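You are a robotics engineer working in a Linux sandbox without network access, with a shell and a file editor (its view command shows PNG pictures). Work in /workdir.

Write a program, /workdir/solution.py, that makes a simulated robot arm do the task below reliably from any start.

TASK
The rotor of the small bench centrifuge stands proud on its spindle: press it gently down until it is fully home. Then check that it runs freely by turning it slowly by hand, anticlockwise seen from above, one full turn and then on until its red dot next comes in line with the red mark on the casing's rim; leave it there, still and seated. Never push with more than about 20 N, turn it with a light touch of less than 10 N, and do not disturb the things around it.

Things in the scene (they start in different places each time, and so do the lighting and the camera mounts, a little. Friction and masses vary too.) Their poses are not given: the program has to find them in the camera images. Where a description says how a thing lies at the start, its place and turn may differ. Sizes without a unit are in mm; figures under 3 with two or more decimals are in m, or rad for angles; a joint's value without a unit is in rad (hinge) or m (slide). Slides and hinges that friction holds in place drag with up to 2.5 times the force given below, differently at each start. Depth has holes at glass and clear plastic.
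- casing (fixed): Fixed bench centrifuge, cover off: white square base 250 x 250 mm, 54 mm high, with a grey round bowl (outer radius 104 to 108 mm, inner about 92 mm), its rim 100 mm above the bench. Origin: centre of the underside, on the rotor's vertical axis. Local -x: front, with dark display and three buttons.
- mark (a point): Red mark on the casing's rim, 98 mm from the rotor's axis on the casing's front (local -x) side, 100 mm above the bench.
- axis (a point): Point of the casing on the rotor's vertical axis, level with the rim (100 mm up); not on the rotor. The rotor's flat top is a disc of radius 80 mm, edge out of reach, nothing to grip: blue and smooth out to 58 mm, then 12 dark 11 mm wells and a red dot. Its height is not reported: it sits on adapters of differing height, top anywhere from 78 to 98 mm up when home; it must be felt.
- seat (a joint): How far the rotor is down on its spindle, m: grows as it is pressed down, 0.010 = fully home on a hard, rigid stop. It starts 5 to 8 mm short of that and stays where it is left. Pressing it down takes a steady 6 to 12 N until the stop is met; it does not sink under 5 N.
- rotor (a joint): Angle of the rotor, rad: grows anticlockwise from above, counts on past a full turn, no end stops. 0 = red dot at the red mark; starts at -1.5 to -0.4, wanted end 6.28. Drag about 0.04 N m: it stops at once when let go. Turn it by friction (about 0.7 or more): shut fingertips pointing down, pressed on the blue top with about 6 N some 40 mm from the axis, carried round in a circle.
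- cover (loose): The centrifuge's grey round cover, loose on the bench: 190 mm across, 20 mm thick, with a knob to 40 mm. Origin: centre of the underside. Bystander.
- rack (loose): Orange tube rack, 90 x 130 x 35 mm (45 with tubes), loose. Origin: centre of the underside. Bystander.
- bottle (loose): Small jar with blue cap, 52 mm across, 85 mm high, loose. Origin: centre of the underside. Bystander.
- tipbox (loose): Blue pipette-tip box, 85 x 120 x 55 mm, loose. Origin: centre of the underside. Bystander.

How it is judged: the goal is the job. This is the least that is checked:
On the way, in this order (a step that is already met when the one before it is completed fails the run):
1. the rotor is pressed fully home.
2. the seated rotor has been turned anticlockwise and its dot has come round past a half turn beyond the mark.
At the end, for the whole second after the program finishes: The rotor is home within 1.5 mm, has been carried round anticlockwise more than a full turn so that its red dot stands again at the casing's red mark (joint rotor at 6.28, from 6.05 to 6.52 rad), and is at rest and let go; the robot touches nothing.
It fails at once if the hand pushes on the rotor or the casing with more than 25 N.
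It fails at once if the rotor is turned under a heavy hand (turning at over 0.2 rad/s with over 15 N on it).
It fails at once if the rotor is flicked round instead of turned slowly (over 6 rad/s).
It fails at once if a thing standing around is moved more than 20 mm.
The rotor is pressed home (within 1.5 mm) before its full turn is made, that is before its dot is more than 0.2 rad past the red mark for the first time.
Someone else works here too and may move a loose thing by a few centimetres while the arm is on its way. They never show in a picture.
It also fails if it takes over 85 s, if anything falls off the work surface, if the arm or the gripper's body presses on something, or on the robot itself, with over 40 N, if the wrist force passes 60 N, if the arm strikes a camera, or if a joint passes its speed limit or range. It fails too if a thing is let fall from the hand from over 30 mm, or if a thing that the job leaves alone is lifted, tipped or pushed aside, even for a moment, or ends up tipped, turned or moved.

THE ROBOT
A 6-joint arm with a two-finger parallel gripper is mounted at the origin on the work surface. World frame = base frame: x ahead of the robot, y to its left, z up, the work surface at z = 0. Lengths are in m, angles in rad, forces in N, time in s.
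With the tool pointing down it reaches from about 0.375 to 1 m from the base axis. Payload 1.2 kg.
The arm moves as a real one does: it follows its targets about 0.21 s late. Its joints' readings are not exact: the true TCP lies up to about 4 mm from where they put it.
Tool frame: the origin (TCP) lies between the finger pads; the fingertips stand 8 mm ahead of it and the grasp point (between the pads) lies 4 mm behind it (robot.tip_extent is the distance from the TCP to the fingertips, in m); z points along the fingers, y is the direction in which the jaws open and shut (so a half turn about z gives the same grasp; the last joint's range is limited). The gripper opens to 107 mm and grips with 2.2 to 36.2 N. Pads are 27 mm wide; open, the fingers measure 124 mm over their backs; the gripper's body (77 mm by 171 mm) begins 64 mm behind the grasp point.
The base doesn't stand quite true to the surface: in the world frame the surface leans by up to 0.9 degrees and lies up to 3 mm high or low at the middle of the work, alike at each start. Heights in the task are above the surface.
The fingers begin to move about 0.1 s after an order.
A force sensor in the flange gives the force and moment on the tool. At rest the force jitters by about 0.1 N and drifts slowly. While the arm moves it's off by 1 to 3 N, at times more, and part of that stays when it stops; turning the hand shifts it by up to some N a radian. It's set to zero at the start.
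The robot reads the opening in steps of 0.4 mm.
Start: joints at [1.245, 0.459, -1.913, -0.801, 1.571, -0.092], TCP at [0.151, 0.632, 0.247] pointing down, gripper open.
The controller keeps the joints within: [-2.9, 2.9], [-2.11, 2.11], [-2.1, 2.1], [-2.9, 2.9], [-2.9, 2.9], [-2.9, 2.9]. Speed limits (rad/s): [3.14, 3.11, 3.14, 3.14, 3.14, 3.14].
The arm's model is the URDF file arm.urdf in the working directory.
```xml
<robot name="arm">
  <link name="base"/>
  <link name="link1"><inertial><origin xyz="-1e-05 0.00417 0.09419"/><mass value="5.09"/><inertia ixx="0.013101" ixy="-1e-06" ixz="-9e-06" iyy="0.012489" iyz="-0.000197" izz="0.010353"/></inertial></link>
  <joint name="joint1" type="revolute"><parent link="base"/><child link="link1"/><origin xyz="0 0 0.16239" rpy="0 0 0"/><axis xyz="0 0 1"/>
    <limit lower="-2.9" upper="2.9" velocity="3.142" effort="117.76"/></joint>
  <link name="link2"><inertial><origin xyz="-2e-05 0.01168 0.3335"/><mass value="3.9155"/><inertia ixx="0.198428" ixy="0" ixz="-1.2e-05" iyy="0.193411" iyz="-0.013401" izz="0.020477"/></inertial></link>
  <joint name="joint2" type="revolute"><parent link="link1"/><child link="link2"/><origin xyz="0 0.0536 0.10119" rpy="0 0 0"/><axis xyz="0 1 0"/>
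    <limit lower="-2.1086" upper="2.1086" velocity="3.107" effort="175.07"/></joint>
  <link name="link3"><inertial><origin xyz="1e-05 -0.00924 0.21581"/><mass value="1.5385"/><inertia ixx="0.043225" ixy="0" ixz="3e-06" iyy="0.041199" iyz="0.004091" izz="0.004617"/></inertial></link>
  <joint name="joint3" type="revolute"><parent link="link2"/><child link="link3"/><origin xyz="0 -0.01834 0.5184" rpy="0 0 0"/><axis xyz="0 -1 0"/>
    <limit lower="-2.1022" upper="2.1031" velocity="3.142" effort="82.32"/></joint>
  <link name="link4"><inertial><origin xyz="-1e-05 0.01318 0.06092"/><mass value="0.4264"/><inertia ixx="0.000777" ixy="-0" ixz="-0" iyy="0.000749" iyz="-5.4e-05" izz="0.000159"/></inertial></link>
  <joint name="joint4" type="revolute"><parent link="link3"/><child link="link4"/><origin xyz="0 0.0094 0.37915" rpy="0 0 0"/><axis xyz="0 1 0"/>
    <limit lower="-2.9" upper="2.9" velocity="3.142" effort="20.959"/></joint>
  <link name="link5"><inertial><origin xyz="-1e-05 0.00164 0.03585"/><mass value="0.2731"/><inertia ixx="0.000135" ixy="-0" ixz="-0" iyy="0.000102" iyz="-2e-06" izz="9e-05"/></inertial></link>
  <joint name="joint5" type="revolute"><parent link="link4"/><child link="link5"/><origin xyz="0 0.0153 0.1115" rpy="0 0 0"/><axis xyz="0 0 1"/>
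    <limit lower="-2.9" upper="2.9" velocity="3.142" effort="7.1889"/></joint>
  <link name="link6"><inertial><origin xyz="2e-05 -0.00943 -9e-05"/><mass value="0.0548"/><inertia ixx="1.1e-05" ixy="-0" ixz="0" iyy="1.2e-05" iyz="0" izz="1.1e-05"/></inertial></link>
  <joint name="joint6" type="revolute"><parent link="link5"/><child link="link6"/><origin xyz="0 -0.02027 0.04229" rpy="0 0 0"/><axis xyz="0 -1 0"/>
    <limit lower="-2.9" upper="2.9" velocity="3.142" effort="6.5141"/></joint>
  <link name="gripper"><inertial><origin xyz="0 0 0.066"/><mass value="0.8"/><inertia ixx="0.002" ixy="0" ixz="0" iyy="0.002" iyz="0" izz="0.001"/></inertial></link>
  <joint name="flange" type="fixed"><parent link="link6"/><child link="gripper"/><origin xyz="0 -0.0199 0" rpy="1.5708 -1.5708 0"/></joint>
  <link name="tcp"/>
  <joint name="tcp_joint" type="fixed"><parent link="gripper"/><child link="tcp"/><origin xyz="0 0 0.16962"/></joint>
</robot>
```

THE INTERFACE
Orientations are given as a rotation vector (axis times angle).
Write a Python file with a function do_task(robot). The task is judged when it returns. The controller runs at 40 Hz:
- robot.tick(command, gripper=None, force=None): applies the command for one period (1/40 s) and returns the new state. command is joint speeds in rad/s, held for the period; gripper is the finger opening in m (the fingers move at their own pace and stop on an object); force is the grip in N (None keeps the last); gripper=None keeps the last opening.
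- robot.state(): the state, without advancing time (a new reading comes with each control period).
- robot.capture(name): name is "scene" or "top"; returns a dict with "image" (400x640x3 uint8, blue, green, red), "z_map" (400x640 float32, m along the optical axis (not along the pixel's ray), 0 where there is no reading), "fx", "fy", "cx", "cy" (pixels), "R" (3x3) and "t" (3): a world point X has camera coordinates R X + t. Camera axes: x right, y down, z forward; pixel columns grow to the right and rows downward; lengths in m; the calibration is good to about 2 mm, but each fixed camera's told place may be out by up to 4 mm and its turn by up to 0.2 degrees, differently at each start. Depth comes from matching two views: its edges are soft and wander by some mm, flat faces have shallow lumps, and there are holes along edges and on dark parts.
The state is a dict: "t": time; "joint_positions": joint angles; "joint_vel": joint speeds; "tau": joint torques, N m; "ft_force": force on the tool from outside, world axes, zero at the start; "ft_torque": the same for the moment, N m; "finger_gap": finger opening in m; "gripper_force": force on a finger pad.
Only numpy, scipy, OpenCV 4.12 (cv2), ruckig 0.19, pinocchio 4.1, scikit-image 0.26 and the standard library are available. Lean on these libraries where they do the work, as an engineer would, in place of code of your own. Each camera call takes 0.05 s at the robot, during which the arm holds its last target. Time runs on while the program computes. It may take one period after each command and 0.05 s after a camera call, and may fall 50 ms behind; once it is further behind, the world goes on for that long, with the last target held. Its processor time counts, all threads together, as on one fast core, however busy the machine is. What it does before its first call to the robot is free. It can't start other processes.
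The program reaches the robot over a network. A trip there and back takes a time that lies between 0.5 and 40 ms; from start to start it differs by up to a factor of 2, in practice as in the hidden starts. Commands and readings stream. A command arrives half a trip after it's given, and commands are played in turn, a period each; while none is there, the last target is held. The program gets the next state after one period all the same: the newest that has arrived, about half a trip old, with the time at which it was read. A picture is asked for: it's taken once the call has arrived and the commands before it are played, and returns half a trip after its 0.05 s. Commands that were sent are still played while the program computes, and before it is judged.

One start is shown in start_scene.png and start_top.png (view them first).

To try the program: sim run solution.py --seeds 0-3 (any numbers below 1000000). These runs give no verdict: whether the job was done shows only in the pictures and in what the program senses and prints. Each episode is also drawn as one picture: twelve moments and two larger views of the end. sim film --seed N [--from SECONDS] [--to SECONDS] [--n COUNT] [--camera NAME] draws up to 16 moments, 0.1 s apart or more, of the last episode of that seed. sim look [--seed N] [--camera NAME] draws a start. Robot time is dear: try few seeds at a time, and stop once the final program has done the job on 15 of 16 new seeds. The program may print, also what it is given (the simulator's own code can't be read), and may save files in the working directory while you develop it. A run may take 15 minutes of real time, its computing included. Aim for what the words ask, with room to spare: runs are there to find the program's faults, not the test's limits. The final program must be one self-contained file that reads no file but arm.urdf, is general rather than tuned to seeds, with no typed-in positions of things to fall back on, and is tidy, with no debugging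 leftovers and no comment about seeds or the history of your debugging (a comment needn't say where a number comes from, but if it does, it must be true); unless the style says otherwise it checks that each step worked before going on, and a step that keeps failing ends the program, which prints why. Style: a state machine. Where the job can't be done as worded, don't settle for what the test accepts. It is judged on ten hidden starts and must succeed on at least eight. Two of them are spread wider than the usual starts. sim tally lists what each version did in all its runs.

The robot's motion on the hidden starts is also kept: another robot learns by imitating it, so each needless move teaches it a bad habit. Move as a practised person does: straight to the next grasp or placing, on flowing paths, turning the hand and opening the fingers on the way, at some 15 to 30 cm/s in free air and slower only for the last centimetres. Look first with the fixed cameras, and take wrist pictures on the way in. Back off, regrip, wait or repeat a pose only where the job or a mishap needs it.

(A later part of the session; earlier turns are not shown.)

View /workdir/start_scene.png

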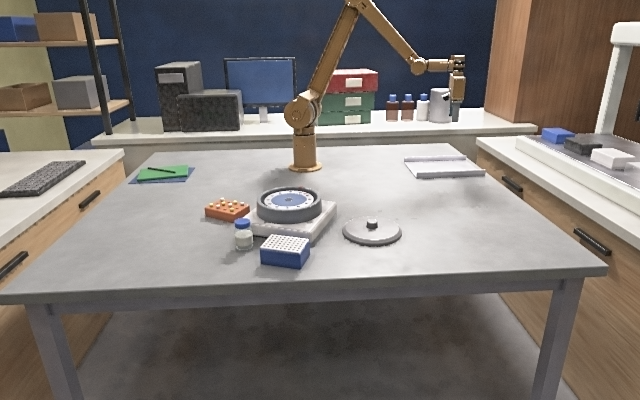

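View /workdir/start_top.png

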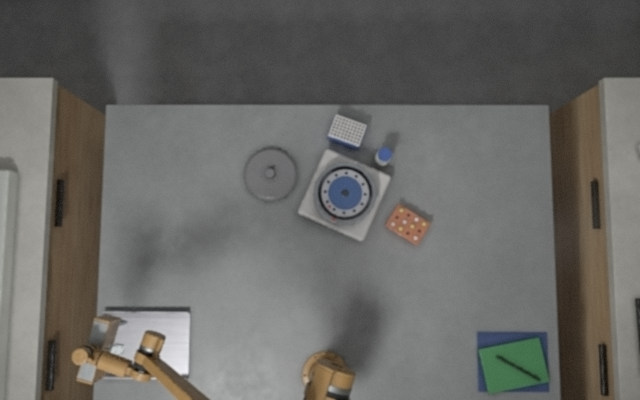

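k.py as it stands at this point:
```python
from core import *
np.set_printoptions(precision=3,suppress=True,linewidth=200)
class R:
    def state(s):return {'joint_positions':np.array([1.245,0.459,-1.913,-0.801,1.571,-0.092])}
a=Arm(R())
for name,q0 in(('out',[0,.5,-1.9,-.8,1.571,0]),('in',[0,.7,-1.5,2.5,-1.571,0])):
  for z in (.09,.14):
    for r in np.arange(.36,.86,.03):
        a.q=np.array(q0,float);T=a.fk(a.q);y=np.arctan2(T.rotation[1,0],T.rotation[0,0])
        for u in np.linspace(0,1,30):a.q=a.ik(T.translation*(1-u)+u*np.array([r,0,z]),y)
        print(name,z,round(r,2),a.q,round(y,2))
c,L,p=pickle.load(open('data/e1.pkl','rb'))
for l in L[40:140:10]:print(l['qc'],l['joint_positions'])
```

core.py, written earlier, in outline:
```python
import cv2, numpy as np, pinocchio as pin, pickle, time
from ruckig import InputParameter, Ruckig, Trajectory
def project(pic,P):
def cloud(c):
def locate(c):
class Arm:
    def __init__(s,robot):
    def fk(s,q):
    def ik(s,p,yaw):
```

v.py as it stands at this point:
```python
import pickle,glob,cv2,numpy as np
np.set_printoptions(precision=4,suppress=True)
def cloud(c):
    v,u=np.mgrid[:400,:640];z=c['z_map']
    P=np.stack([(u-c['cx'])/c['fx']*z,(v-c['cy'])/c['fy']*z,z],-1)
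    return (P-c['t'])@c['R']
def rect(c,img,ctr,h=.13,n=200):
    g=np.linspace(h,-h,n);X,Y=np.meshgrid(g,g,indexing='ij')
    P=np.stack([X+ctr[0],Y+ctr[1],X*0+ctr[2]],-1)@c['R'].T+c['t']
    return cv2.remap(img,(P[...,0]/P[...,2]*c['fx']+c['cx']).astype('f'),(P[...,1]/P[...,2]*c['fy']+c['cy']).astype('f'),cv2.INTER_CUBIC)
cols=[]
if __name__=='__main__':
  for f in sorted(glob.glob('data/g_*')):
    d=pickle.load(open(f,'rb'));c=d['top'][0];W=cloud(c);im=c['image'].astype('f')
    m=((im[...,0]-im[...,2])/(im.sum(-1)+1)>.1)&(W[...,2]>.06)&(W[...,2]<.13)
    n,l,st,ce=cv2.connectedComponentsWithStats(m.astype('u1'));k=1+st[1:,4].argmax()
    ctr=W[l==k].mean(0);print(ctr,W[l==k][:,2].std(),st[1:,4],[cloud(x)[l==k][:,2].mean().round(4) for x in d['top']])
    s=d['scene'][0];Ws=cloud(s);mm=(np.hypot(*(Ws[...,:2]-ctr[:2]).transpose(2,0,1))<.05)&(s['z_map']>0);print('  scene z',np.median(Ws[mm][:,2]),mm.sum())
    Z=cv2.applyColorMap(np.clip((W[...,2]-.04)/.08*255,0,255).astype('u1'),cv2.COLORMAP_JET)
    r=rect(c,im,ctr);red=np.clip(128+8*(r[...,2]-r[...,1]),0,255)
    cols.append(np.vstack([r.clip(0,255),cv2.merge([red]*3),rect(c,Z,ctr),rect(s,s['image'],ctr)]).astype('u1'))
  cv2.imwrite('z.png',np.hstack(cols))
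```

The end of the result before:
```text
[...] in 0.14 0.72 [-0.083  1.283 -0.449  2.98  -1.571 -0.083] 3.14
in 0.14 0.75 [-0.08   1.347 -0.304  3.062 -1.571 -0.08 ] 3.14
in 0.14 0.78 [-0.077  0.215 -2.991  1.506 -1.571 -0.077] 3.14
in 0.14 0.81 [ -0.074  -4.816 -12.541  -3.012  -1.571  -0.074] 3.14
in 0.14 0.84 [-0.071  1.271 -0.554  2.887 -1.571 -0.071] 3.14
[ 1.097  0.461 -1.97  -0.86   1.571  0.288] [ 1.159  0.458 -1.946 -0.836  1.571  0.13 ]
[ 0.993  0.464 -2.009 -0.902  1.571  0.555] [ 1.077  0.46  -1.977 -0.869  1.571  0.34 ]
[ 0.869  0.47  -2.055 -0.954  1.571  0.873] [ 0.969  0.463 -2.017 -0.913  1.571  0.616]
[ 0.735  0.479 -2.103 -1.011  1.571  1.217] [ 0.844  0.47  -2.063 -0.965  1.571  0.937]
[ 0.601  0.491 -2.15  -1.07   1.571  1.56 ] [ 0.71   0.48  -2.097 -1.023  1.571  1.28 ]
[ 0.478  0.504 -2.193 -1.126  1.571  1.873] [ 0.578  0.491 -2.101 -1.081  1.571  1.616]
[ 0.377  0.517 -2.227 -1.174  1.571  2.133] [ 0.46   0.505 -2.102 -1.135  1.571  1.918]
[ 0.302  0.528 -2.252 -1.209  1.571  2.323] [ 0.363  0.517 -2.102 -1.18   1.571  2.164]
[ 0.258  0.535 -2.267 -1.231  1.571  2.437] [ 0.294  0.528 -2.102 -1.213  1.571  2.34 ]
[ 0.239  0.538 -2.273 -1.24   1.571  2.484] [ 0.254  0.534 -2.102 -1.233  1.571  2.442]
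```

```bash
cd /workdir; cat > solution.py <<'E'
"""Seat a centrifuge rotor, then turn it by friction until its dot is back at the mark.

The top camera gives the rotor's axis, its dot and the casing's mark. The shut fingertips
come down on the blue top opposite the dot, which keeps the dot in view, press the rotor
home, ease off and carry it round under force control.

States: LOOK, REACH, TOUCH, PRESS, EASE, TURN, RELEASE, CHECK.
"""
from collections import deque

import cv2
import numpy as np
import pinocchio as pin
from ruckig import InputParameter, OutputParameter, Result, Ruckig
from scipy import ndimage

cv2.setNumThreads(1)

DT = 1 / 40
TAU = 2 * np.pi
UP = np.array([0.0, 0.0, 1.0])

# The centrifuge (m, rad).
RIM_HEIGHT = 0.100
TOP_HEIGHTS = (0.078, 0.106)    # the rotor's top, from lowest when home to highest when proud
HEIGHT_DOUBT = 0.012            # the bench's lean and the arm's own error
BLUE_RADIUS = 0.058
WELL_RADIUS = 0.069
MARK_RADIUS = 0.098
WELLS = 12
WELL_PITCH = TAU / WELLS

# Motion (m, rad, s).
GRIP_RADIUS = 0.041
FOLD_WITHIN = 0.635             # nearer rotors are reached with the wrist folded inward
TRAVEL_HEIGHT = 0.28
TRAVEL_SPEED = 0.28
HOVER = 0.022
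TOUCH_SPEED = 0.014
PRESS_SPEED = 0.004
TURN_SPEED = 0.85
JOINT_MARGIN = 0.015

# Forces (N).
TOUCH_FORCE = 3.0
HOME_FORCE = 16.0
TURN_FORCE = 6.5


class Failure(Exception):
    """A step that cannot be made to work."""


def wrap(angle, period=TAU):
    return (angle + period / 2) % period - period / 2


def smoothstep(x):
    x = np.clip(x, 0.0, 1.0)
    return x * x * (3 - 2 * x)


def heading(angle):
    """Horizontal unit vector(s) at the given angle(s) from the x axis."""
    return np.stack([np.cos(angle), np.sin(angle), np.zeros_like(angle)], axis=-1)


# ---------------------------------------------------------------- vision

class View:
    """One picture from the top camera, read at points of the world."""

    def __init__(self, robot):
        self.picture = robot.capture("top")
        blue, green, red = cv2.split(self.picture["image"].astype(np.float32))
        self.light = (blue + green + red) / 3 + 1
        self.blueness = (blue - red) / self.light
        self.redness = (red - green) / self.light

    def sample(self, layer, points):
        p = self.picture
        c = points @ p["R"].T + p["t"]
        rows = c[..., 1] / c[..., 2] * p["fy"] + p["cy"]
        cols = c[..., 0] / c[..., 2] * p["fx"] + p["cx"]
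        return ndimage.map_coordinates(layer, [rows, cols], order=1, mode="nearest")

    def rays(self, rows, cols):
        """The camera's place, and the pixels' rays per metre of depth."""
        p = self.picture
        rays = np.stack([(cols - p["cx"]) / p["fx"], (rows - p["cy"]) / p["fy"],
                         np.ones(np.shape(rows))], axis=-1)
        return -p["R"].T @ p["t"], rays @ p["R"]

    def heights(self):
        """World height of every pixel, NaN where there is no depth."""
        p = self.picture
        depth, (x, y, z) = p["z_map"], p["R"][:, 2]
        rows, cols = np.ogrid[:depth.shape[0], :depth.shape[1]]
        slope = x * (cols - p["cx"]) / p["fx"] + y * (rows - p["cy"]) / p["fy"] + z
        return np.where(depth > 0, depth * slope - p["R"][:, 2] @ p["t"], np.nan).astype(np.float32)
E
cat > k.py <<'E'
import numpy as np, pinocchio as pin
from solution import smoothstep
np.set_printoptions(precision=3,suppress=True,linewidth=200)
m=pin.buildModelFromUrdf('arm.urdf');d=m.createData();f=m.getFrameId('tcp')
M=np.array([[1,0,0],[0,1,0],[0,0,1],[0,-1,1],[0,0,0],[0,0,0.]])
def ik(q,p,w):
    q=np.r_[q[:3],w[0]-q[1]+q[2],w[1:]]
    for _ in range(6):
        J=pin.computeFrameJacobian(m,d,q,f,pin.LOCAL_WORLD_ALIGNED);T=pin.updateFramePlacement(m,d,f)
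        q=q+M@np.linalg.solve(J[:3]@M,p-T.translation)
    return q,T
q0=np.array([1.245,0.459,-1.913,-0.801,1.571,-0.092]);w0=np.array([np.pi/2,np.pi/2,-.092])
for tilt in (0,.05,.1,.15,.2):
    print(tilt,[ik(q0*[0,1,1,1,1,1],np.array([r,0,.1]),w0+[tilt,0,0])[0][2].round(3) for r in(.58,.59,.6,.61,.62)])
for r,az,w1 in [(.42,.5,[1.5*np.pi,-np.pi/2,-1.57]),(.5,0,[1.5*np.pi,-np.pi/2,1.57]),(.67,-.5,[1.5*np.pi,-np.pi/2,1.57]),(.6,0,[np.pi/2+.15,np.pi/2,1.57])]:
    q=q0;Q=[];Z=[]
    for u in np.linspace(0,1,100):
        b=np.array([(1-u)**3,3*u*(1-u)**2,3*u*u*(1-u),u**3])
        P=b@np.array([[.65,1.337,.247],[.65,(1.337*2+az)/3,.28],[r,az,.28],[r,az,.125]])
        q,T=ik(q,np.array([P[0]*np.cos(P[1]),P[0]*np.sin(P[1]),P[2]]),w0+(w1-w0)*smoothstep(u/.85));Q.append(q)
        Z.append(min(T.act(np.array([x,y,z]))[2] for x in(-.04,.04) for y in(-.086,.086) for z in(-.068,-.17)))
    Q=np.array(Q);print(r,Q.min(0),Q.max(0),min(Z));print(Q[::10,:3].T)
E
python3 k.py
```

```text
0 [np.float64(-2.2), np.float64(-2.173), np.float64(-2.146), np.float64(-2.119), np.float64(-2.092)]
0.05 [np.float64(-2.169), np.float64(-2.142), np.float64(-2.115), np.float64(-2.088), np.float64(-2.061)]
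0.1 [np.float64(-2.137), np.float64(-2.11), np.float64(-2.083), np.float64(-2.056), np.float64(-2.028)]
0.15 [np.float64(-2.104), np.float64(-2.077), np.float64(-2.05), np.float64(-2.022), np.float64(-1.995)]
0.2 [np.float64(-2.07), np.float64(-2.043), np.float64(-2.016), np.float64(-1.988), np.float64(-1.96)]
0.42 [ 0.357  0.452 -1.914 -0.799 -1.571 -1.57 ] [ 1.245  0.744 -1.598  2.35   1.571 -0.092] 0.16728335541013759
[[ 1.245  1.191  1.19   1.208  1.182  1.055  0.836  0.6    0.43   0.372]
 [ 0.458  0.456  0.517  0.601  0.598  0.505  0.476  0.566  0.654  0.691]
 [-1.912 -1.827 -1.658 -1.609 -1.779 -1.913 -1.826 -1.699 -1.686 -1.75 ]]
0.5 [-0.12   0.453 -1.912 -0.799 -1.571 -0.092] [ 1.245  0.844 -1.454  2.476  1.571  1.57 ] 0.17411103550803192
[[ 1.245  1.137  1.072  1.019  0.918  0.721  0.448  0.176 -0.019 -0.098]
 [ 0.458  0.459  0.53   0.629  0.639  0.562  0.555  0.663  0.761  0.797]
 [-1.912 -1.821 -1.633 -1.554 -1.692 -1.797 -1.677 -1.505 -1.454 -1.502]]
0.67 [-0.59   0.455 -1.912 -0.799 -1.571 -0.092] [ 1.245  1.14  -0.789  2.844  1.571  1.57 ] 0.17411103550803164
[[ 1.245  1.082  0.953  0.826  0.644  0.375  0.053 -0.247 -0.461 -0.561]
 [ 0.458  0.467  0.559  0.691  0.731  0.691  0.738  0.909  1.056  1.102]
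 [-1.912 -1.807 -1.58  -1.431 -1.496 -1.531 -1.314 -0.993 -0.802 -0.803]]
0.6 [-0.1    0.416 -2.038 -0.926  1.571 -0.092] [ 1.245  0.608 -1.89  -0.65   1.571  1.57 ] 0.179380369512327
[[ 1.245  1.097  0.93   0.752  0.572  0.397  0.236  0.097 -0.01  -0.079]
 [ 0.458  0.443  0.431  0.421  0.417  0.418  0.429  0.45   0.485  0.539]
 [-1.912 -1.902 -1.895 -1.891 -1.892 -1.9   -1.916 -1.941 -1.974 -2.011]]
```

```bash
cd /workdir; cat >> solution.py <<'E'


def match_disc(view, centre, reach, step):
    """Best place for the rotor's blue disc on a level patch round centre, and its score."""
    edge = round(0.08 / step)
    n = round(reach / step) + edge
    x, y = step * np.mgrid[-n:n + 1, -n:n + 1]
    patch = view.sample(view.blueness, centre + np.stack([x, y, 0 * x], axis=-1))
    radius = step * np.hypot(*np.mgrid[-edge:edge + 1, -edge:edge + 1])
    disc = smoothstep(0.5 + (BLUE_RADIUS - radius) / 0.012).astype(np.float32)
    score = cv2.matchTemplate(patch, disc, cv2.TM_CCOEFF)
    i, j = np.unravel_index(score.argmax(), score.shape)
    found = patch[i:i + len(disc), j:j + len(disc)]
    return found, disc, centre + step * np.array([i + edge - n, j + edge - n, 0])
E
cat > t.py <<'E'
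import pickle,glob,numpy as np
from solution import *
import core
np.set_printoptions(precision=4,suppress=True,linewidth=200)
class R:
    def __init__(s,p):s.p=p
    def capture(s,n):return s.p
for f in sorted(glob.glob('data/g_*')):
    d=pickle.load(open(f,'rb'));v=View(R(d['top'][0]));c=core.locate(v.picture)
    c=match_disc(v,c,.008,.0005)[2]
    a=np.arange(720)*TAU/720;r=np.arange(.06,.11,.0005)
    P=c+r[:,None,None]*heading(a)
    red=v.sample(v.redness,P);L=v.sample(v.light,P)
    h=(L*np.exp(12j*a)).mean(1);k=abs(h[:40]).argmax()
    i,j=np.unravel_index(red[:40].argmax(),red[:40].shape);i2,j2=np.unravel_index(red[55:].argmax(),red[55:].shape)
    z=[];
    for p in d['top']:
        w=View(R(p));H=w.heights()
        z.append([np.nanmedian(w.sample(H,c*[1,1,0]+[0,0,zz]+rr[:,None,None]*heading(a))) for rr,zz in((np.linspace(.01,.055,8),.1),(np.linspace(.2,.4,8),0))])
    print(c,'well r',r[k].round(4),'contrast',(abs(h[k])/L[k].mean()).round(3),'dot',r[i].round(4),(red[i,j]-np.median(red[i])).round(2),'slot',wrap(a[j]-np.angle(h[k])/12,WELL_PITCH).round(3),'mark',r[55+i2].round(4),red[55+i2,j2].round(2),'ang',wrap(a[j]-a[j2]).round(2),np.array(z).T.ravel())
E
python3 t.py
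```

```text
[0.4759 0.1714 0.1009] well r 0.067 contrast 0.094 dot 0.0695 0.15 slot 0.003 mark 0.097 0.33 ang -1.46 [0.0998 0.1008 0.1013 0.0015 0.0014 0.0018]
[ 0.569  -0.0192  0.095 ] well r 0.067 contrast 0.102 dot 0.0715 0.12 slot -0.01 mark 0.096 0.33 ang -1.37 [0.0949 0.0939 0.0951 0.002  0.0022 0.0023]
[ 0.6496 -0.0293  0.0951] well r 0.0675 contrast 0.098 dot 0.071 0.14 slot -0.02 mark 0.0985 0.25 ang -0.81 [0.0957 0.0952 0.0959 0.0057 0.0062 0.006 ]
[ 0.6189 -0.0363  0.0958] well r 0.067 contrast 0.099 dot 0.0715 0.12 slot -0.003 mark 0.0875 0.5 ang -0.45 [0.0948 0.0955 0.0956 0.0003 0.0003 0.0007]
[ 0.6711 -0.0278  0.0898] well r 0.0675 contrast 0.097 dot 0.0715 0.16 slot 0.004 mark 0.09 0.35 ang -0.39 [ 0.0892  0.0884  0.0903 -0.0052 -0.0055 -0.0053]
[ 0.533  -0.0799  0.0932] well r 0.068 contrast 0.091 dot 0.0705 0.11 slot 0.004 mark 0.093 0.25 ang -1.36 [ 0.0929  0.0934  0.0923 -0.0048 -0.005  -0.0044]
[0.5965 0.1139 0.0779] well r 0.0675 contrast 0.096 dot 0.0715 0.12 slot -0.003 mark 0.0875 0.43 ang -0.93 [ 0.0774  0.0767  0.0801 -0.0029 -0.0027 -0.0031]
[ 0.5529 -0.0586  0.0985] well r 0.067 contrast 0.089 dot 0.0685 0.12 slot -0.022 mark 0.0875 0.51 ang -0.9 [ 0.0983  0.0975  0.1001 -0.0001 -0.0002 -0.0003]
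[0.5688 0.124  0.0981] well r 0.0675 contrast 0.098 dot 0.0685 0.14 slot -0.01 mark 0.088 0.47 ang -0.96 [0.0988 0.0995 0.0995 0.0059 0.0058 0.0059]
[ 0.6844 -0.1548  0.099 ] well r 0.0675 contrast 0.097 dot 0.0705 0.13 slot 0.023 mark 0.0895 0.3 ang -0.99 [ 0.0991  0.0988  0.1005 -0.0034 -0.0032 -0.0036]
```

```bash
cd /workdir; cat > solution.py <<'E'
"""Seat a centrifuge rotor, then turn it by friction until its dot is back at the mark.

The top camera gives the rotor's axis, its dot and the casing's mark. The shut fingertips
come down on the blue top opposite the dot, which keeps the dot in view, press the rotor
home, ease off and carry it round under force control. Pictures on the way correct for slip.

States: LOOK, REACH, TOUCH, PRESS, EASE, TURN, RELEASE, CHECK.
"""
from collections import deque

import cv2
import numpy as np
import pinocchio as pin
from ruckig import InputParameter, OutputParameter, Result, Ruckig
from scipy import ndimage

cv2.setNumThreads(1)

DT = 1 / 40
TAU = 2 * np.pi
UP = np.array([0.0, 0.0, 1.0])

# The centrifuge (m, rad).
RIM_HEIGHT = 0.100
TOP_HEIGHTS = (0.078, 0.106)    # the rotor's top, from lowest when home to highest when proud
BLUE_RADIUS = 0.058
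WELL_RADIUS = 0.068
DOT_RADIUS = 0.070              # the dot lies midway between two wells
MARK_RADIUS = 0.098
WELL_PITCH = TAU / 12

# Motion (m, rad, s).
GRIP_RADIUS = 0.041
FOLD_WITHIN = 0.63              # nearer rotors are reached with the wrist folded inward
TRAVEL_HEIGHT = 0.28
TRAVEL_SPEED = 0.28
HOVER = 0.020
TOUCH_SPEED = 0.014
PRESS_SPEED = 0.004
TURN_SPEED = 0.85
JOINT_MARGIN = 0.015

# Forces (N).
TOUCH_FORCE = 3.0
HOME_FORCE = 16.0
TURN_FORCE = 6.5


class Failure(Exception):
    """A step that cannot be made to work."""


def wrap(angle, period=TAU):
    return (angle + period / 2) % period - period / 2


def smoothstep(x):
    x = np.clip(x, 0.0, 1.0)
    return x * x * (3 - 2 * x)


def heading(angle):
    """Horizontal unit vector(s) at the given angle(s) from the x axis."""
    return np.stack([np.cos(angle), np.sin(angle), np.zeros_like(angle)], axis=-1)


def polar(point):
    return np.array([np.hypot(point[0], point[1]), np.arctan2(point[1], point[0]), point[2]])


# ---------------------------------------------------------------- vision

class View:
    """One picture from the top camera, read at points of the world."""

    def __init__(self, robot):
        self.picture = p = robot.capture("top")
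        blue, green, self.red = cv2.split(p["image"].astype(np.float32))
        self.blueness = (blue - self.red) / (blue + self.red + 20)
        self.redness = self.red - green
        depth, up = p["z_map"], p["R"][:, 2]
        rows, cols = np.ogrid[:depth.shape[0], :depth.shape[1]]
        slope = up[0] * (cols - p["cx"]) / p["fx"] + up[1] * (rows - p["cy"]) / p["fy"] + up[2]
        self.height = np.where(depth > 0, depth * slope - up @ p["t"], np.nan)

    def sample(self, layer, points, order=1):
        p = self.picture
        c = points @ p["R"].T + p["t"]
        rows = c[..., 1] / c[..., 2] * p["fy"] + p["cy"]
        cols = c[..., 0] / c[..., 2] * p["fx"] + p["cx"]
        return ndimage.map_coordinates(layer, [rows, cols], order=order, mode="nearest")

    def ring(self, layer, centre, radius, angles):
        """A layer's values along a level circle, averaged over a narrow band."""
        radii = radius + np.array([-0.002, 0.0, 0.002])
        points = centre + np.multiply.outer(radii, heading(angles))
        return self.sample(layer, points).mean(axis=0)

    def match_disc(self, centre, reach, step):
        """Centre of the best match to the rotor's blue disc on a level patch, and its score."""
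        edge = round(0.08 / step)
        n = round(reach / step) + edge
        x, y = step * np.mgrid[-n:n + 1, -n:n + 1]
        patch = self.sample(self.blueness, centre + np.stack([x, y, 0 * x], axis=-1))
        radius = step * np.hypot(*np.mgrid[-edge:edge + 1, -edge:edge + 1])
        disc = smoothstep(0.5 + (BLUE_RADIUS - radius) / 0.012).astype(np.float32)
        score = cv2.matchTemplate(patch, disc, cv2.TM_CCOEFF_NORMED)
        i, j = np.unravel_index(score.argmax(), score.shape)
        return centre + step * np.array([i + edge - n, j + edge - n, 0]), score[i, j]

    def find_rotor(self):
        """Centre of the rotor's top, searched for over the arm's reach; None if not seen."""
        centre, _ = self.match_disc(np.array([0.5, 0.0, np.mean(TOP_HEIGHTS)]), 0.6, 0.006)
        spokes = heading(np.linspace(0, TAU, 60, endpoint=False))
        top = centre + np.multiply.outer(np.linspace(0.015, 0.05, 10), spokes)
        centre[2] = np.nanmedian(self.sample(self.height, top, order=0))
        if not TOP_HEIGHTS[0] - 0.015 < centre[2] < TOP_HEIGHTS[1] + 0.015:
            return None
        centre, score = self.match_disc(centre, 0.008, 0.001)
        return centre if score > 0.7 else None

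    def find_mark(self, centre):
        """Bearing of the casing's mark from the axis; None if not seen."""
        rim = np.array([centre[0], centre[1], RIM_HEIGHT])
        angles = np.arange(0, TAU, 0.01)
        spot = self.red_spot(rim, MARK_RADIUS, angles, spread=0.15)
        return angles[spot.argmax()] if spot.max() > 5 else None

    def red_spot(self, centre, radius, angles, spread):
        """How much redder a circle is at each angle than on both sides of it."""
        def redness(shift):
            return self.ring(self.redness, centre, radius, angles + shift)
        peak = (redness(-0.03) + redness(0.0) + redness(0.03)) / 3
        return peak - np.maximum(redness(-spread), redness(spread))

    def read_rotor(self, centre):
        """Bearing of a gap between two wells, and of the dot; either is None if hidden."""
        arm = cv2.dilate((self.height > RIM_HEIGHT + 0.04).astype(np.uint8), np.ones((5, 5), np.uint8))
        angles = np.linspace(0, TAU, 12 * 32, endpoint=False)
        hidden = self.ring(arm.astype(np.float32), centre, WELL_RADIUS, angles) > 0
        clear = ~ndimage.maximum_filter1d(hidden, 33, mode="wrap")
        if clear.sum() < 32:
            return None, None

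        # In the red channel the wells are dark and the dot is not.
        light = self.ring(self.red, centre, WELL_RADIUS, angles)
        ripple = light / ndimage.uniform_filter1d(light, 32, mode="wrap") - 1
        wave = np.mean((ripple * np.exp(12j * angles))[clear])
        if abs(wave) < 0.04:
            return None, None
        gap = np.angle(wave) / 12

        gaps = gap + WELL_PITCH * np.arange(12)
        spot = self.red_spot(centre, DOT_RADIUS, gaps, spread=0.2)
        spot *= clear[np.round(gaps / angles[1]).astype(int) % len(angles)]
        return gap, gaps[spot.argmax()] if spot.max() > 0.05 * np.median(light[clear]) else None


# ---------------------------------------------------------------- arm

class Arm:
    """Streams fingertip targets to the arm and keeps track of the push on the fingertips.

    A wrist posture is (pitch of link 4 from upright, joint 5, joint 6); joints 1 to 3 then
    put the fingertips in place.
    """

    # Joint motion for joints 1 to 3 that leaves the wrist posture unchanged.
    CARRY = np.array([[1, 0, 0], [0, 1, 0], [0, 0, 1], [0, -1, 1], [0, 0, 0], [0, 0, 0]], float)

    def __init__(self, robot):
        self.robot = robot
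        self.model = pin.buildModelFromUrdf("arm.urdf")
        tcp = self.model.frames[self.model.getFrameId("tcp")]
        placement = tcp.placement * pin.SE3(np.eye(3), robot.tip_extent * UP)
        self.frame = self.model.addFrame(
            pin.Frame("tip", tcp.parentJoint, placement, pin.FrameType.OP_FRAME))
        self.data = self.model.createData()
        self.state = robot.state()
        self.q = q = np.array(self.state["joint_positions"])
        self.wrist = np.array([q[1] - q[2] + q[3], q[4], q[5]])
        self.target = self.tip_at(q)
        self.lifts = deque([0.0], maxlen=12)
        self.zero = 0.0

    def tip_at(self, q):
        pin.framesForwardKinematics(self.model, self.data, q)
        return self.data.oMf[self.frame].translation.copy()

    def solve(self, tip, wrist, q, rounds=3):
        """Joint angles near q for a fingertip place and wrist posture; None if out of range."""
        q = np.r_[q[:3], wrist[0] - q[1] + q[2], wrist[1:]]
        for _ in range(rounds):
            jacobian = pin.computeFrameJacobian(self.model, self.data, q, self.frame,
                                                pin.LOCAL_WORLD_ALIGNED)
            step = np.linalg.solve(jacobian[:3] @ self.CARRY, tip - self.tip_at(q))
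            q = q + self.CARRY @ np.clip(step, -0.3, 0.3)
        in_range = np.all(np.abs(q) < self.model.upperPositionLimit - JOINT_MARGIN)
        return q if in_range and np.linalg.norm(tip - self.tip_at(q)) < 1e-4 else None

    def wrist_for(self, centre):
        """A wrist posture for the whole circle, with the hand's long side along the arm."""
        distance, azimuth, _ = polar(centre)
        if distance < FOLD_WITHIN:
            return np.array([1.5 * np.pi, -np.pi / 2, np.pi / 2])
        # At the near end of the unfolded reach the hand leans a little, to spare the elbow.
        nearest = centre - (GRIP_RADIUS + 0.002) * heading(azimuth)
        for lean in np.arange(0.0, 0.22, 0.01):
            wrist = np.array([np.pi / 2 + lean, np.pi / 2, np.pi / 2])
            if self.solve(nearest, wrist, np.r_[azimuth, self.q[1:]], rounds=8) is not None:
                return wrist
        raise Failure("the rotor is out of reach")

    def step(self, tip, wrist=None):
        """One control period toward the given fingertip place, with the fingers shut."""
        wrist = self.wrist if wrist is None else wrist
        q = self.solve(tip, wrist, self.q)
        if q is None:
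            raise Failure("the path leaves the arm's range")
        self.state = self.robot.tick((q - self.q) / DT, gripper=0.0)
        self.q, self.target, self.wrist = q, np.array(tip), wrist
        self.lifts.append(self.state["ft_force"][2])

    def tare(self):
        self.zero = np.mean(self.lifts)

    @property
    def push(self):
        """How hard the fingertips bear down."""
        return np.mean(list(self.lifts)[-2:]) - self.zero

    @property
    def tip(self):
        return self.tip_at(self.state["joint_positions"])


class Ramp:
    """Jerk-limited motion of one coordinate from rest to a goal that may change on the way."""

    def __init__(self, start, goal, speed, acceleration, end_speed=0.0):
        self.ruckig, self.input, self.output = Ruckig(1, DT), InputParameter(1), OutputParameter(1)
        self.input.current_position = [start]
        self.input.target_velocity = [end_speed]
        self.input.max_velocity = [speed]
        self.input.max_acceleration = [acceleration]
        self.input.max_jerk = [5 * acceleration]
        self.goal, self.done = goal, False

    def advance(self):
        self.input.target_position = [self.goal]
        self.done = self.ruckig.update(self.input, self.output) == Result.Finished
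        self.output.pass_to_input(self.input)
        return self.output.new_position[0]


# ---------------------------------------------------------------- task

class Task:
    """The state machine: each state is a method that returns the next state."""

    def __init__(self, robot):
        self.robot = robot
        self.arm = Arm(robot)
        self.centre = None      # centre of the rotor's top
        self.mark = None        # bearing of the mark from the axis
        self.angle = None       # the rotor's angle from the mark, counting whole turns
        self.bearing = None     # bearing of the fingertips from the axis

    def run(self):
        state = self.look
        while state is not None:
            state = state()

    def grip_point(self, height):
        point = self.centre + GRIP_RADIUS * heading(self.bearing)
        return np.array([point[0], point[1], height])

    def look(self):
        for _ in range(3):
            view = View(self.robot)
            self.centre = view.find_rotor()
            if self.centre is None:
                continue
            self.mark = view.find_mark(self.centre)
            _, dot = view.read_rotor(self.centre)
            if self.mark is not None and dot is not None:
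                self.angle = wrap(dot - self.mark)
                self.bearing = dot + np.pi
                return self.reach
        raise Failure("the rotor, its dot or the casing's mark cannot be seen")

    def reach(self):
        """One sweep round the base, setting the wrist on the way and ending straight down."""
        arm = self.arm
        start, end = polar(arm.target), polar(self.grip_point(self.centre[2] + HOVER))
        knots = np.array([start, [start[0], (2 * start[1] + end[1]) / 3, TRAVEL_HEIGHT],
                          [end[0], end[1], TRAVEL_HEIGHT], end])

        def point(u):
            radius, azimuth, height = np.array(
                [(1 - u) ** 3, 3 * u * (1 - u) ** 2, 3 * u * u * (1 - u), u ** 3]).T.dot(knots).T
            return np.stack([radius * np.cos(azimuth), radius * np.sin(azimuth), height], axis=-1)

        grid = np.linspace(0, 1, 400)
        along = np.r_[0, np.cumsum(np.linalg.norm(np.diff(point(grid), axis=0), axis=1))]
        first, last = arm.wrist, arm.wrist_for(self.centre)
        speed = min(TRAVEL_SPEED, 1.05 * along[-1] / np.abs(last - first).max())
        ramp = Ramp(0.0, along[-1], speed, 0.45, end_speed=TOUCH_SPEED)
        while not ramp.done:
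            done = ramp.advance()
            arm.step(point(np.interp(done, along, grid)),
                     first + (last - first) * smoothstep(done / along[-1] / 0.92))
        return self.touch

    def touch(self):
        arm = self.arm
        for _ in range(16):
            arm.step(arm.target - TOUCH_SPEED * DT * UP)
        arm.zero = np.mean(list(arm.lifts)[-5:])
        while arm.push < TOUCH_FORCE:
            if arm.target[2] < self.centre[2] - 0.025:
                raise Failure("the fingertips did not meet the rotor")
            arm.step(arm.target - TOUCH_SPEED * DT * UP)
        return self.press

    def press(self):
        arm = self.arm
        while arm.push < 14:
            arm.step(arm.target - 0.002 * DT * UP)
        for _ in range(20):
            arm.step(arm.target)
        return self.ease

    def ease(self):
        arm = self.arm
        while arm.push > 7.5:
            arm.step(arm.target + 0.001 * DT * UP)
        for _ in range(20):
            arm.step(arm.target)
        return self.turn

    def turn(self):
        arm = self.arm
        ramp = Ramp(self.bearing, self.bearing + TAU - self.angle, TURN_SPEED, 1.2)
        i = 0
        while not ramp.done:
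            self.bearing = ramp.advance()
            arm.step(self.grip_point(arm.target[2] + 0.0002 * DT * (arm.push - TURN_FORCE)))
            i += 1
            if i % 40 == 0:
                View(self.robot)
        for _ in range(20):
            arm.step(arm.target)
        View(self.robot)
        return self.release

    def release(self):
        arm = self.arm
        ramp = Ramp(arm.target[2], arm.target[2] + 0.06, 0.15, 0.4)
        while not ramp.done:
            arm.step(self.grip_point(ramp.advance()))
        View(self.robot)


def do_task(robot):
    try:
        Task(robot).run()
    except Failure as failure:
        print(f"Stopped: {failure}.")
E
cat > devtail.py <<'E'


import pickle, time, sys
def do_task(robot):
    log=[];pics=[];box={}
    class W:
        tip_extent=robot.tip_extent
        def state(s):return robot.state()
        def tick(s,*a,**k):
            st=robot.tick(*a,**k);t=box['t'];f=sys._getframe(2)
            while f.f_back.f_code.co_name!='run' and f.f_back.f_code.co_name!='do_task':f=f.f_back
            log.append(dict(st,tag=f.f_code.co_name,pc=t.arm.target,pm=t.arm.tip_at(st['joint_positions']),zero=t.arm.zero,bearing=t.bearing,angle=t.angle));return st
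        def capture(s,n):
            p=robot.capture(n);pics.append((len(log),p));return p
    t=box['t']=Task(W())
    try:t.run()
    except Failure as e:print('Stopped',e)
    finally:
        name='data/r_%d.pkl'%(time.time_ns()//1000%10**10)
        print(name,'centre',t.centre.round(4),'dist %.3f'%np.hypot(*t.centre[:2]),'wrist',t.arm.wrist.round(2))
        pickle.dump((t.centre,t.mark,log,pics),open(name,'wb'))
E
cat > t.py <<'E'
import pickle,glob,numpy as np,time
from solution import *
np.set_printoptions(precision=4,suppress=True,linewidth=200)
class R:
    tip_extent=.008
    def __init__(s,p):s.p=p;s.q=np.array([1.245,0.459,-1.913,-0.801,1.571,-0.092]);s.v=[]
    def capture(s,n):return s.p
    def state(s):return dict(joint_positions=s.q,ft_force=np.zeros(3),t=0)
    def tick(s,v,**k):s.q=s.q+v*DT;s.v.append(v);return s.state()
if __name__=='__main__':
 for f in sorted(glob.glob('data/g_*')):
    d=pickle.load(open(f,'rb'))
    for p in d['top'][:2]:
        r=R(p);t=Task(r);t0=time.time();t.look();t1=time.time();t.reach();v=View(r)
        a=np.arange(0,TAU,.01)
        print(t.centre,round(t.mark,3),round(t.angle,3),'%.3f'%(t1-t0),len(r.v)*DT,np.abs(r.v).max(0).round(1),t.arm.wrist,v.match_disc(t.centre,.008,.001)[1].round(2),v.red_spot(t.centre,MARK_RADIUS,a,.15).max().round(1),(v.red_spot(t.centre,DOT_RADIUS,a,.2).max()/np.median(v.ring(v.red,t.centre,WELL_RADIUS,a))).round(3))
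E
python3 t.py
```

```text
[0.476  0.172  0.1002] 4.01 -1.465 0.016 3.7 [0.8 0.4 0.7 2.1 1.7 0.9] [ 4.7124 -1.5708  1.5708] 0.97 28.7 0.095
[0.476  0.172  0.1006] 4.01 -1.465 0.009 3.7 [0.8 0.4 0.7 2.1 1.7 0.9] [ 4.7124 -1.5708  1.5708] 0.97 28.9 0.094
[ 0.569  -0.019   0.0952] 3.1 -1.37 0.011 4.2 [0.8 0.4 0.7 1.8 1.5 0.8] [ 4.7124 -1.5708  1.5708] 0.98 22.7 0.079
[ 0.569  -0.019   0.0941] 3.1 -1.371 0.009 4.2 [0.8 0.4 0.7 1.8 1.5 0.8] [ 4.7124 -1.5708  1.5708] 0.98 22.2 0.08
[ 0.65   -0.029   0.0954] 3.0 -0.781 0.011 4.3500000000000005 [0.4 0.3 0.1 0.3 0.  0.8] [1.6308 1.5708 1.5708] 0.97 20.3 0.089
[ 0.65   -0.029   0.0949] 3.0 -0.78 0.009 4.3500000000000005 [0.4 0.3 0.1 0.3 0.  0.8] [1.6308 1.5708 1.5708] 0.97 20.6 0.09
[ 0.62   -0.036   0.0949] 2.78 -0.482 0.011 4.325 [0.8 0.5 0.8 1.8 1.5 0.8] [ 4.7124 -1.5708  1.5708] 0.97 24.4 0.069
[ 0.62   -0.036   0.0956] 2.78 -0.482 0.009 4.325 [0.8 0.5 0.8 1.8 1.5 0.8] [ 4.7124 -1.5708  1.5708] 0.97 24.2 0.074
[ 0.671  -0.028   0.0893] 2.86 -0.394 0.009 4.4 [0.4 0.3 0.1 0.3 0.  0.8] [1.5708 1.5708 1.5708] 0.98 22.6 0.1
[ 0.671  -0.028   0.0885] 2.86 -0.394 0.008 4.4 [0.4 0.3 0.1 0.3 0.  0.8] [1.5708 1.5708 1.5708] 0.98 21.7 0.102
[ 0.533 -0.08   0.093] 3.26 -1.353 0.009 4.4 [0.8 0.4 0.6 1.7 1.4 0.8] [ 4.7124 -1.5708  1.5708] 0.97 22.3 0.072
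[ 0.533  -0.08    0.0932] 3.26 -1.353 0.009 4.4 [0.8 0.4 0.6 1.7 1.4 0.8] [ 4.7124 -1.5708  1.5708] 0.97 22.7 0.069
[0.598  0.114  0.0775] 2.81 -0.993 0.009 3.8000000000000003 [0.8 0.5 0.9 2.1 1.7 0.9] [ 4.7124 -1.5708  1.5708] 0.97 27.1 0.069
[0.598 0.114 0.077] 2.81 -0.993 0.009 3.8000000000000003 [0.8 0.5 0.9 2.1 1.7 0.9] [ 4.7124 -1.5708  1.5708] 0.97 26.9 0.072
[ 0.554  -0.059   0.0981] 2.55 -0.905 0.009 4.325 [0.8 0.4 0.7 1.8 1.4 0.8] [ 4.7124 -1.5708  1.5708] 0.96 26.0 0.059
[ 0.554  -0.059   0.0978] 2.55 -0.905 0.009 4.325 [0.8 0.4 0.7 1.8 1.4 0.8] [ 4.7124 -1.5708  1.5708] 0.96 25.9 0.058
[0.57   0.124  0.0984] 3.54 -0.974 0.008 3.7750000000000004 [0.8 0.5 0.9 2.1 1.7 0.9] [ 4.7124 -1.5708  1.5708] 0.97 24.5 0.082
[0.57   0.124  0.0995] 3.54 -0.974 0.009 3.7750000000000004 [0.8 0.5 0.9 2.1 1.7 0.9] [ 4.7124 -1.5708  1.5708] 0.97 24.1 0.083
[ 0.684  -0.155   0.0988] 3.22 -1.008 0.009 4.875 [0.4 0.2 0.1 0.3 0.  0.7] [1.5708 1.5708 1.5708] 0.98 19.2 0.078
[ 0.684  -0.155   0.0988] 3.22 -1.009 0.008 4.875 [0.4 0.2 0.1 0.3 0.  0.7] [1.5708 1.5708 1.5708] 0.98 18.5 0.074
```

```bash
cd /workdir; sed -i 's/> 0.05 \* np.median/> 0.03 * np.median/' solution.py; rm data/e1.pkl; cat solution.py devtail.py > dev.py; sim run dev.py --seeds 0-1
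cat > an.py <<'E'
import pickle,sys,numpy as np,cv2
from solution import *
from t import R
from v import rect
np.set_printoptions(precision=2,suppress=True,linewidth=200)
def plot(series,t,tags,h=170,w=1500):
    out=[]
    for name,ys in series:
        im=np.full((h,w,3),255,'u1');ys=np.array(ys,float).reshape(len(t),-1);lo,hi=np.nanmin(ys),np.nanmax(ys)+1e-9
        X=((t-t[0])/(t[-1]-t[0])*(w-70)+60).astype(int)
        for g in np.linspace(lo,hi,5):
            y=int(h-10-(g-lo)/(hi-lo)*(h-25));cv2.line(im,(60,y),(w,y),(220,220,220));cv2.putText(im,'%.2f'%g,(0,y+4),0,.4,(0,0,0))
        for i in range(len(t)):
            if i==0 or tags[i]!=tags[i-1]:cv2.line(im,(X[i],0),(X[i],h),(180,180,180));cv2.putText(im,'%s %.1f'%(tags[i],t[i]),(X[i],h-1),0,.35,(0,0,0))
        for k,c in zip(range(ys.shape[1]),[(0,0,255),(0,150,0),(255,0,0)]):
            cv2.polylines(im,[np.c_[X,h-10-(ys[:,k]-lo)/(hi-lo)*(h-25)].astype('i')],False,c)
        cv2.putText(im,name,(70,11),0,.45,(0,0,0));out.append(im)
    return np.vstack(out)
ims=[]
for f in sys.argv[1:]:
    c,mark,L,pics=pickle.load(open(f,'rb'));print(f,c*1e3)
    for i,p in pics:
        g,d=View(R(p)).read_rotor(c);l=L[max(i-1,0)];b=np.arctan2(*(l['pm']-c)[1::-1])
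        print(i,l['tag'],'finger-mark %.2f'%wrap(b+np.pi-mark),'dot',None if d is None else '%.3f slip %.3f'%(wrap(d-mark),wrap(b+np.pi-d)),'gap',None if g is None else '%.3f'%wrap(g-mark,WELL_PITCH),None if g is None else 'gapslip %.3f'%wrap(b+np.pi-g,WELL_PITCH))
    K=[l for l in L if l['pm'][2]<c[2]+.025];t=np.array([l['t'] for l in K]);G=lambda k:np.array([l[k] for l in K])
    ims.append(plot([('Fz',G('ft_force')[:,2]-K[-1]['zero']),('z cmd/meas',1e3*(np.c_[G('pc')[:,2],G('pm')[:,2]].clip(0,G('pm')[:,2].min()+.012))),('Fxy',G('ft_force')[:,:2])],t,[l['tag'] for l in K]))
    row=np.hstack([rect(p,p['image'],c,.12,150) for i,p in pics[-10:]]);ims.append(np.pad(row,((0,0),(0,1500-row.shape[1]),(0,0))))
cv2.imwrite('z.png',np.vstack(ims))
E
python3 an.py data/r_*
```

View /workdir/z.png

```text
seed 0: ran (27.08 s)
  peaks (forces smoothed over 0.04 s; joint_speed as a share of its limit): {'wrist_N': 14.98, 'joint_speed': 0.56}
  printed:
    data/r_3267381776.pkl centre [ 0.62   -0.036   0.0949] dist 0.621 wrist [ 4.71 -1.57  1.57]
seed 1: ran (26.33 s)
  peaks (forces smoothed over 0.04 s; joint_speed as a share of its limit): {'wrist_N': 14.78, 'joint_speed': 0.63}
  printed:
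    data/r_3267324644.pkl centre [0.476  0.172  0.1002] dist 0.506 wrist [ 4.71 -1.57  1.57]
seed 0 drawn, picture: /workdir/pics/film_13_0.png
seed 1 drawn, picture: /workdir/pics/film_13_1.png
2 run
data/r_3267324644.pkl [476.   172.   100.22]
0 reach finger-mark 1.32 dot -1.465 slip 2.783 gap 0.106 gapslip 0.165
554 turn finger-mark -1.17 dot None gap 0.150 gapslip 0.247
594 turn finger-mark -0.34 dot None gap -0.145 gapslip -0.192
634 turn finger-mark 0.49 dot 0.173 slip 0.314 gap 0.173 gapslip -0.209
674 turn finger-mark 1.32 dot 0.994 slip 0.323 gap -0.053 gapslip -0.200
714 turn finger-mark 2.16 dot None gap -0.217 gapslip -0.243
754 turn finger-mark 3.05 dot None gap 0.184 gapslip 0.249
794 turn finger-mark -2.38 dot -2.689 slip 0.307 gap -0.071 gapslip -0.216
834 turn finger-mark -1.54 dot None gap 0.182 gapslip -0.151
874 turn finger-mark -0.71 dot None gap -0.158 gapslip -0.027
914 turn finger-mark -0.08 dot None gap -0.077 gapslip -0.000
935 turn finger-mark -0.06 dot None gap -0.058 gapslip -0.003
975 release finger-mark -0.00 dot None gap -0.053 gapslip 0.049
data/r_3267381776.pkl [620.   -36.    94.92]
0 reach finger-mark 2.54 dot -0.482 slip 3.027 gap 0.042 gapslip -0.115
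634 turn finger-mark -0.20 dot None gap -0.223 gapslip 0.027
674 turn finger-mark 0.63 dot None gap 0.090 gapslip 0.018
714 turn finger-mark 1.48 dot 1.572 slip -0.090 gap 0.001 gapslip -0.090
754 turn finger-mark 2.31 dot None gap -0.045 gapslip 0.257
794 turn finger-mark -3.13 dot None gap 0.091 gapslip -0.084
834 turn finger-mark -2.27 dot -1.593 slip -0.678 gap -0.022 gapslip -0.155
874 turn finger-mark -1.39 dot None gap 0.214 gapslip -0.028
914 turn finger-mark -0.52 dot None gap -0.140 gapslip 0.139
969 turn finger-mark -0.01 dot None gap -0.186 gapslip 0.177
1009 release finger-mark 0.01 dot None gap -0.186 gapslip 0.195
```

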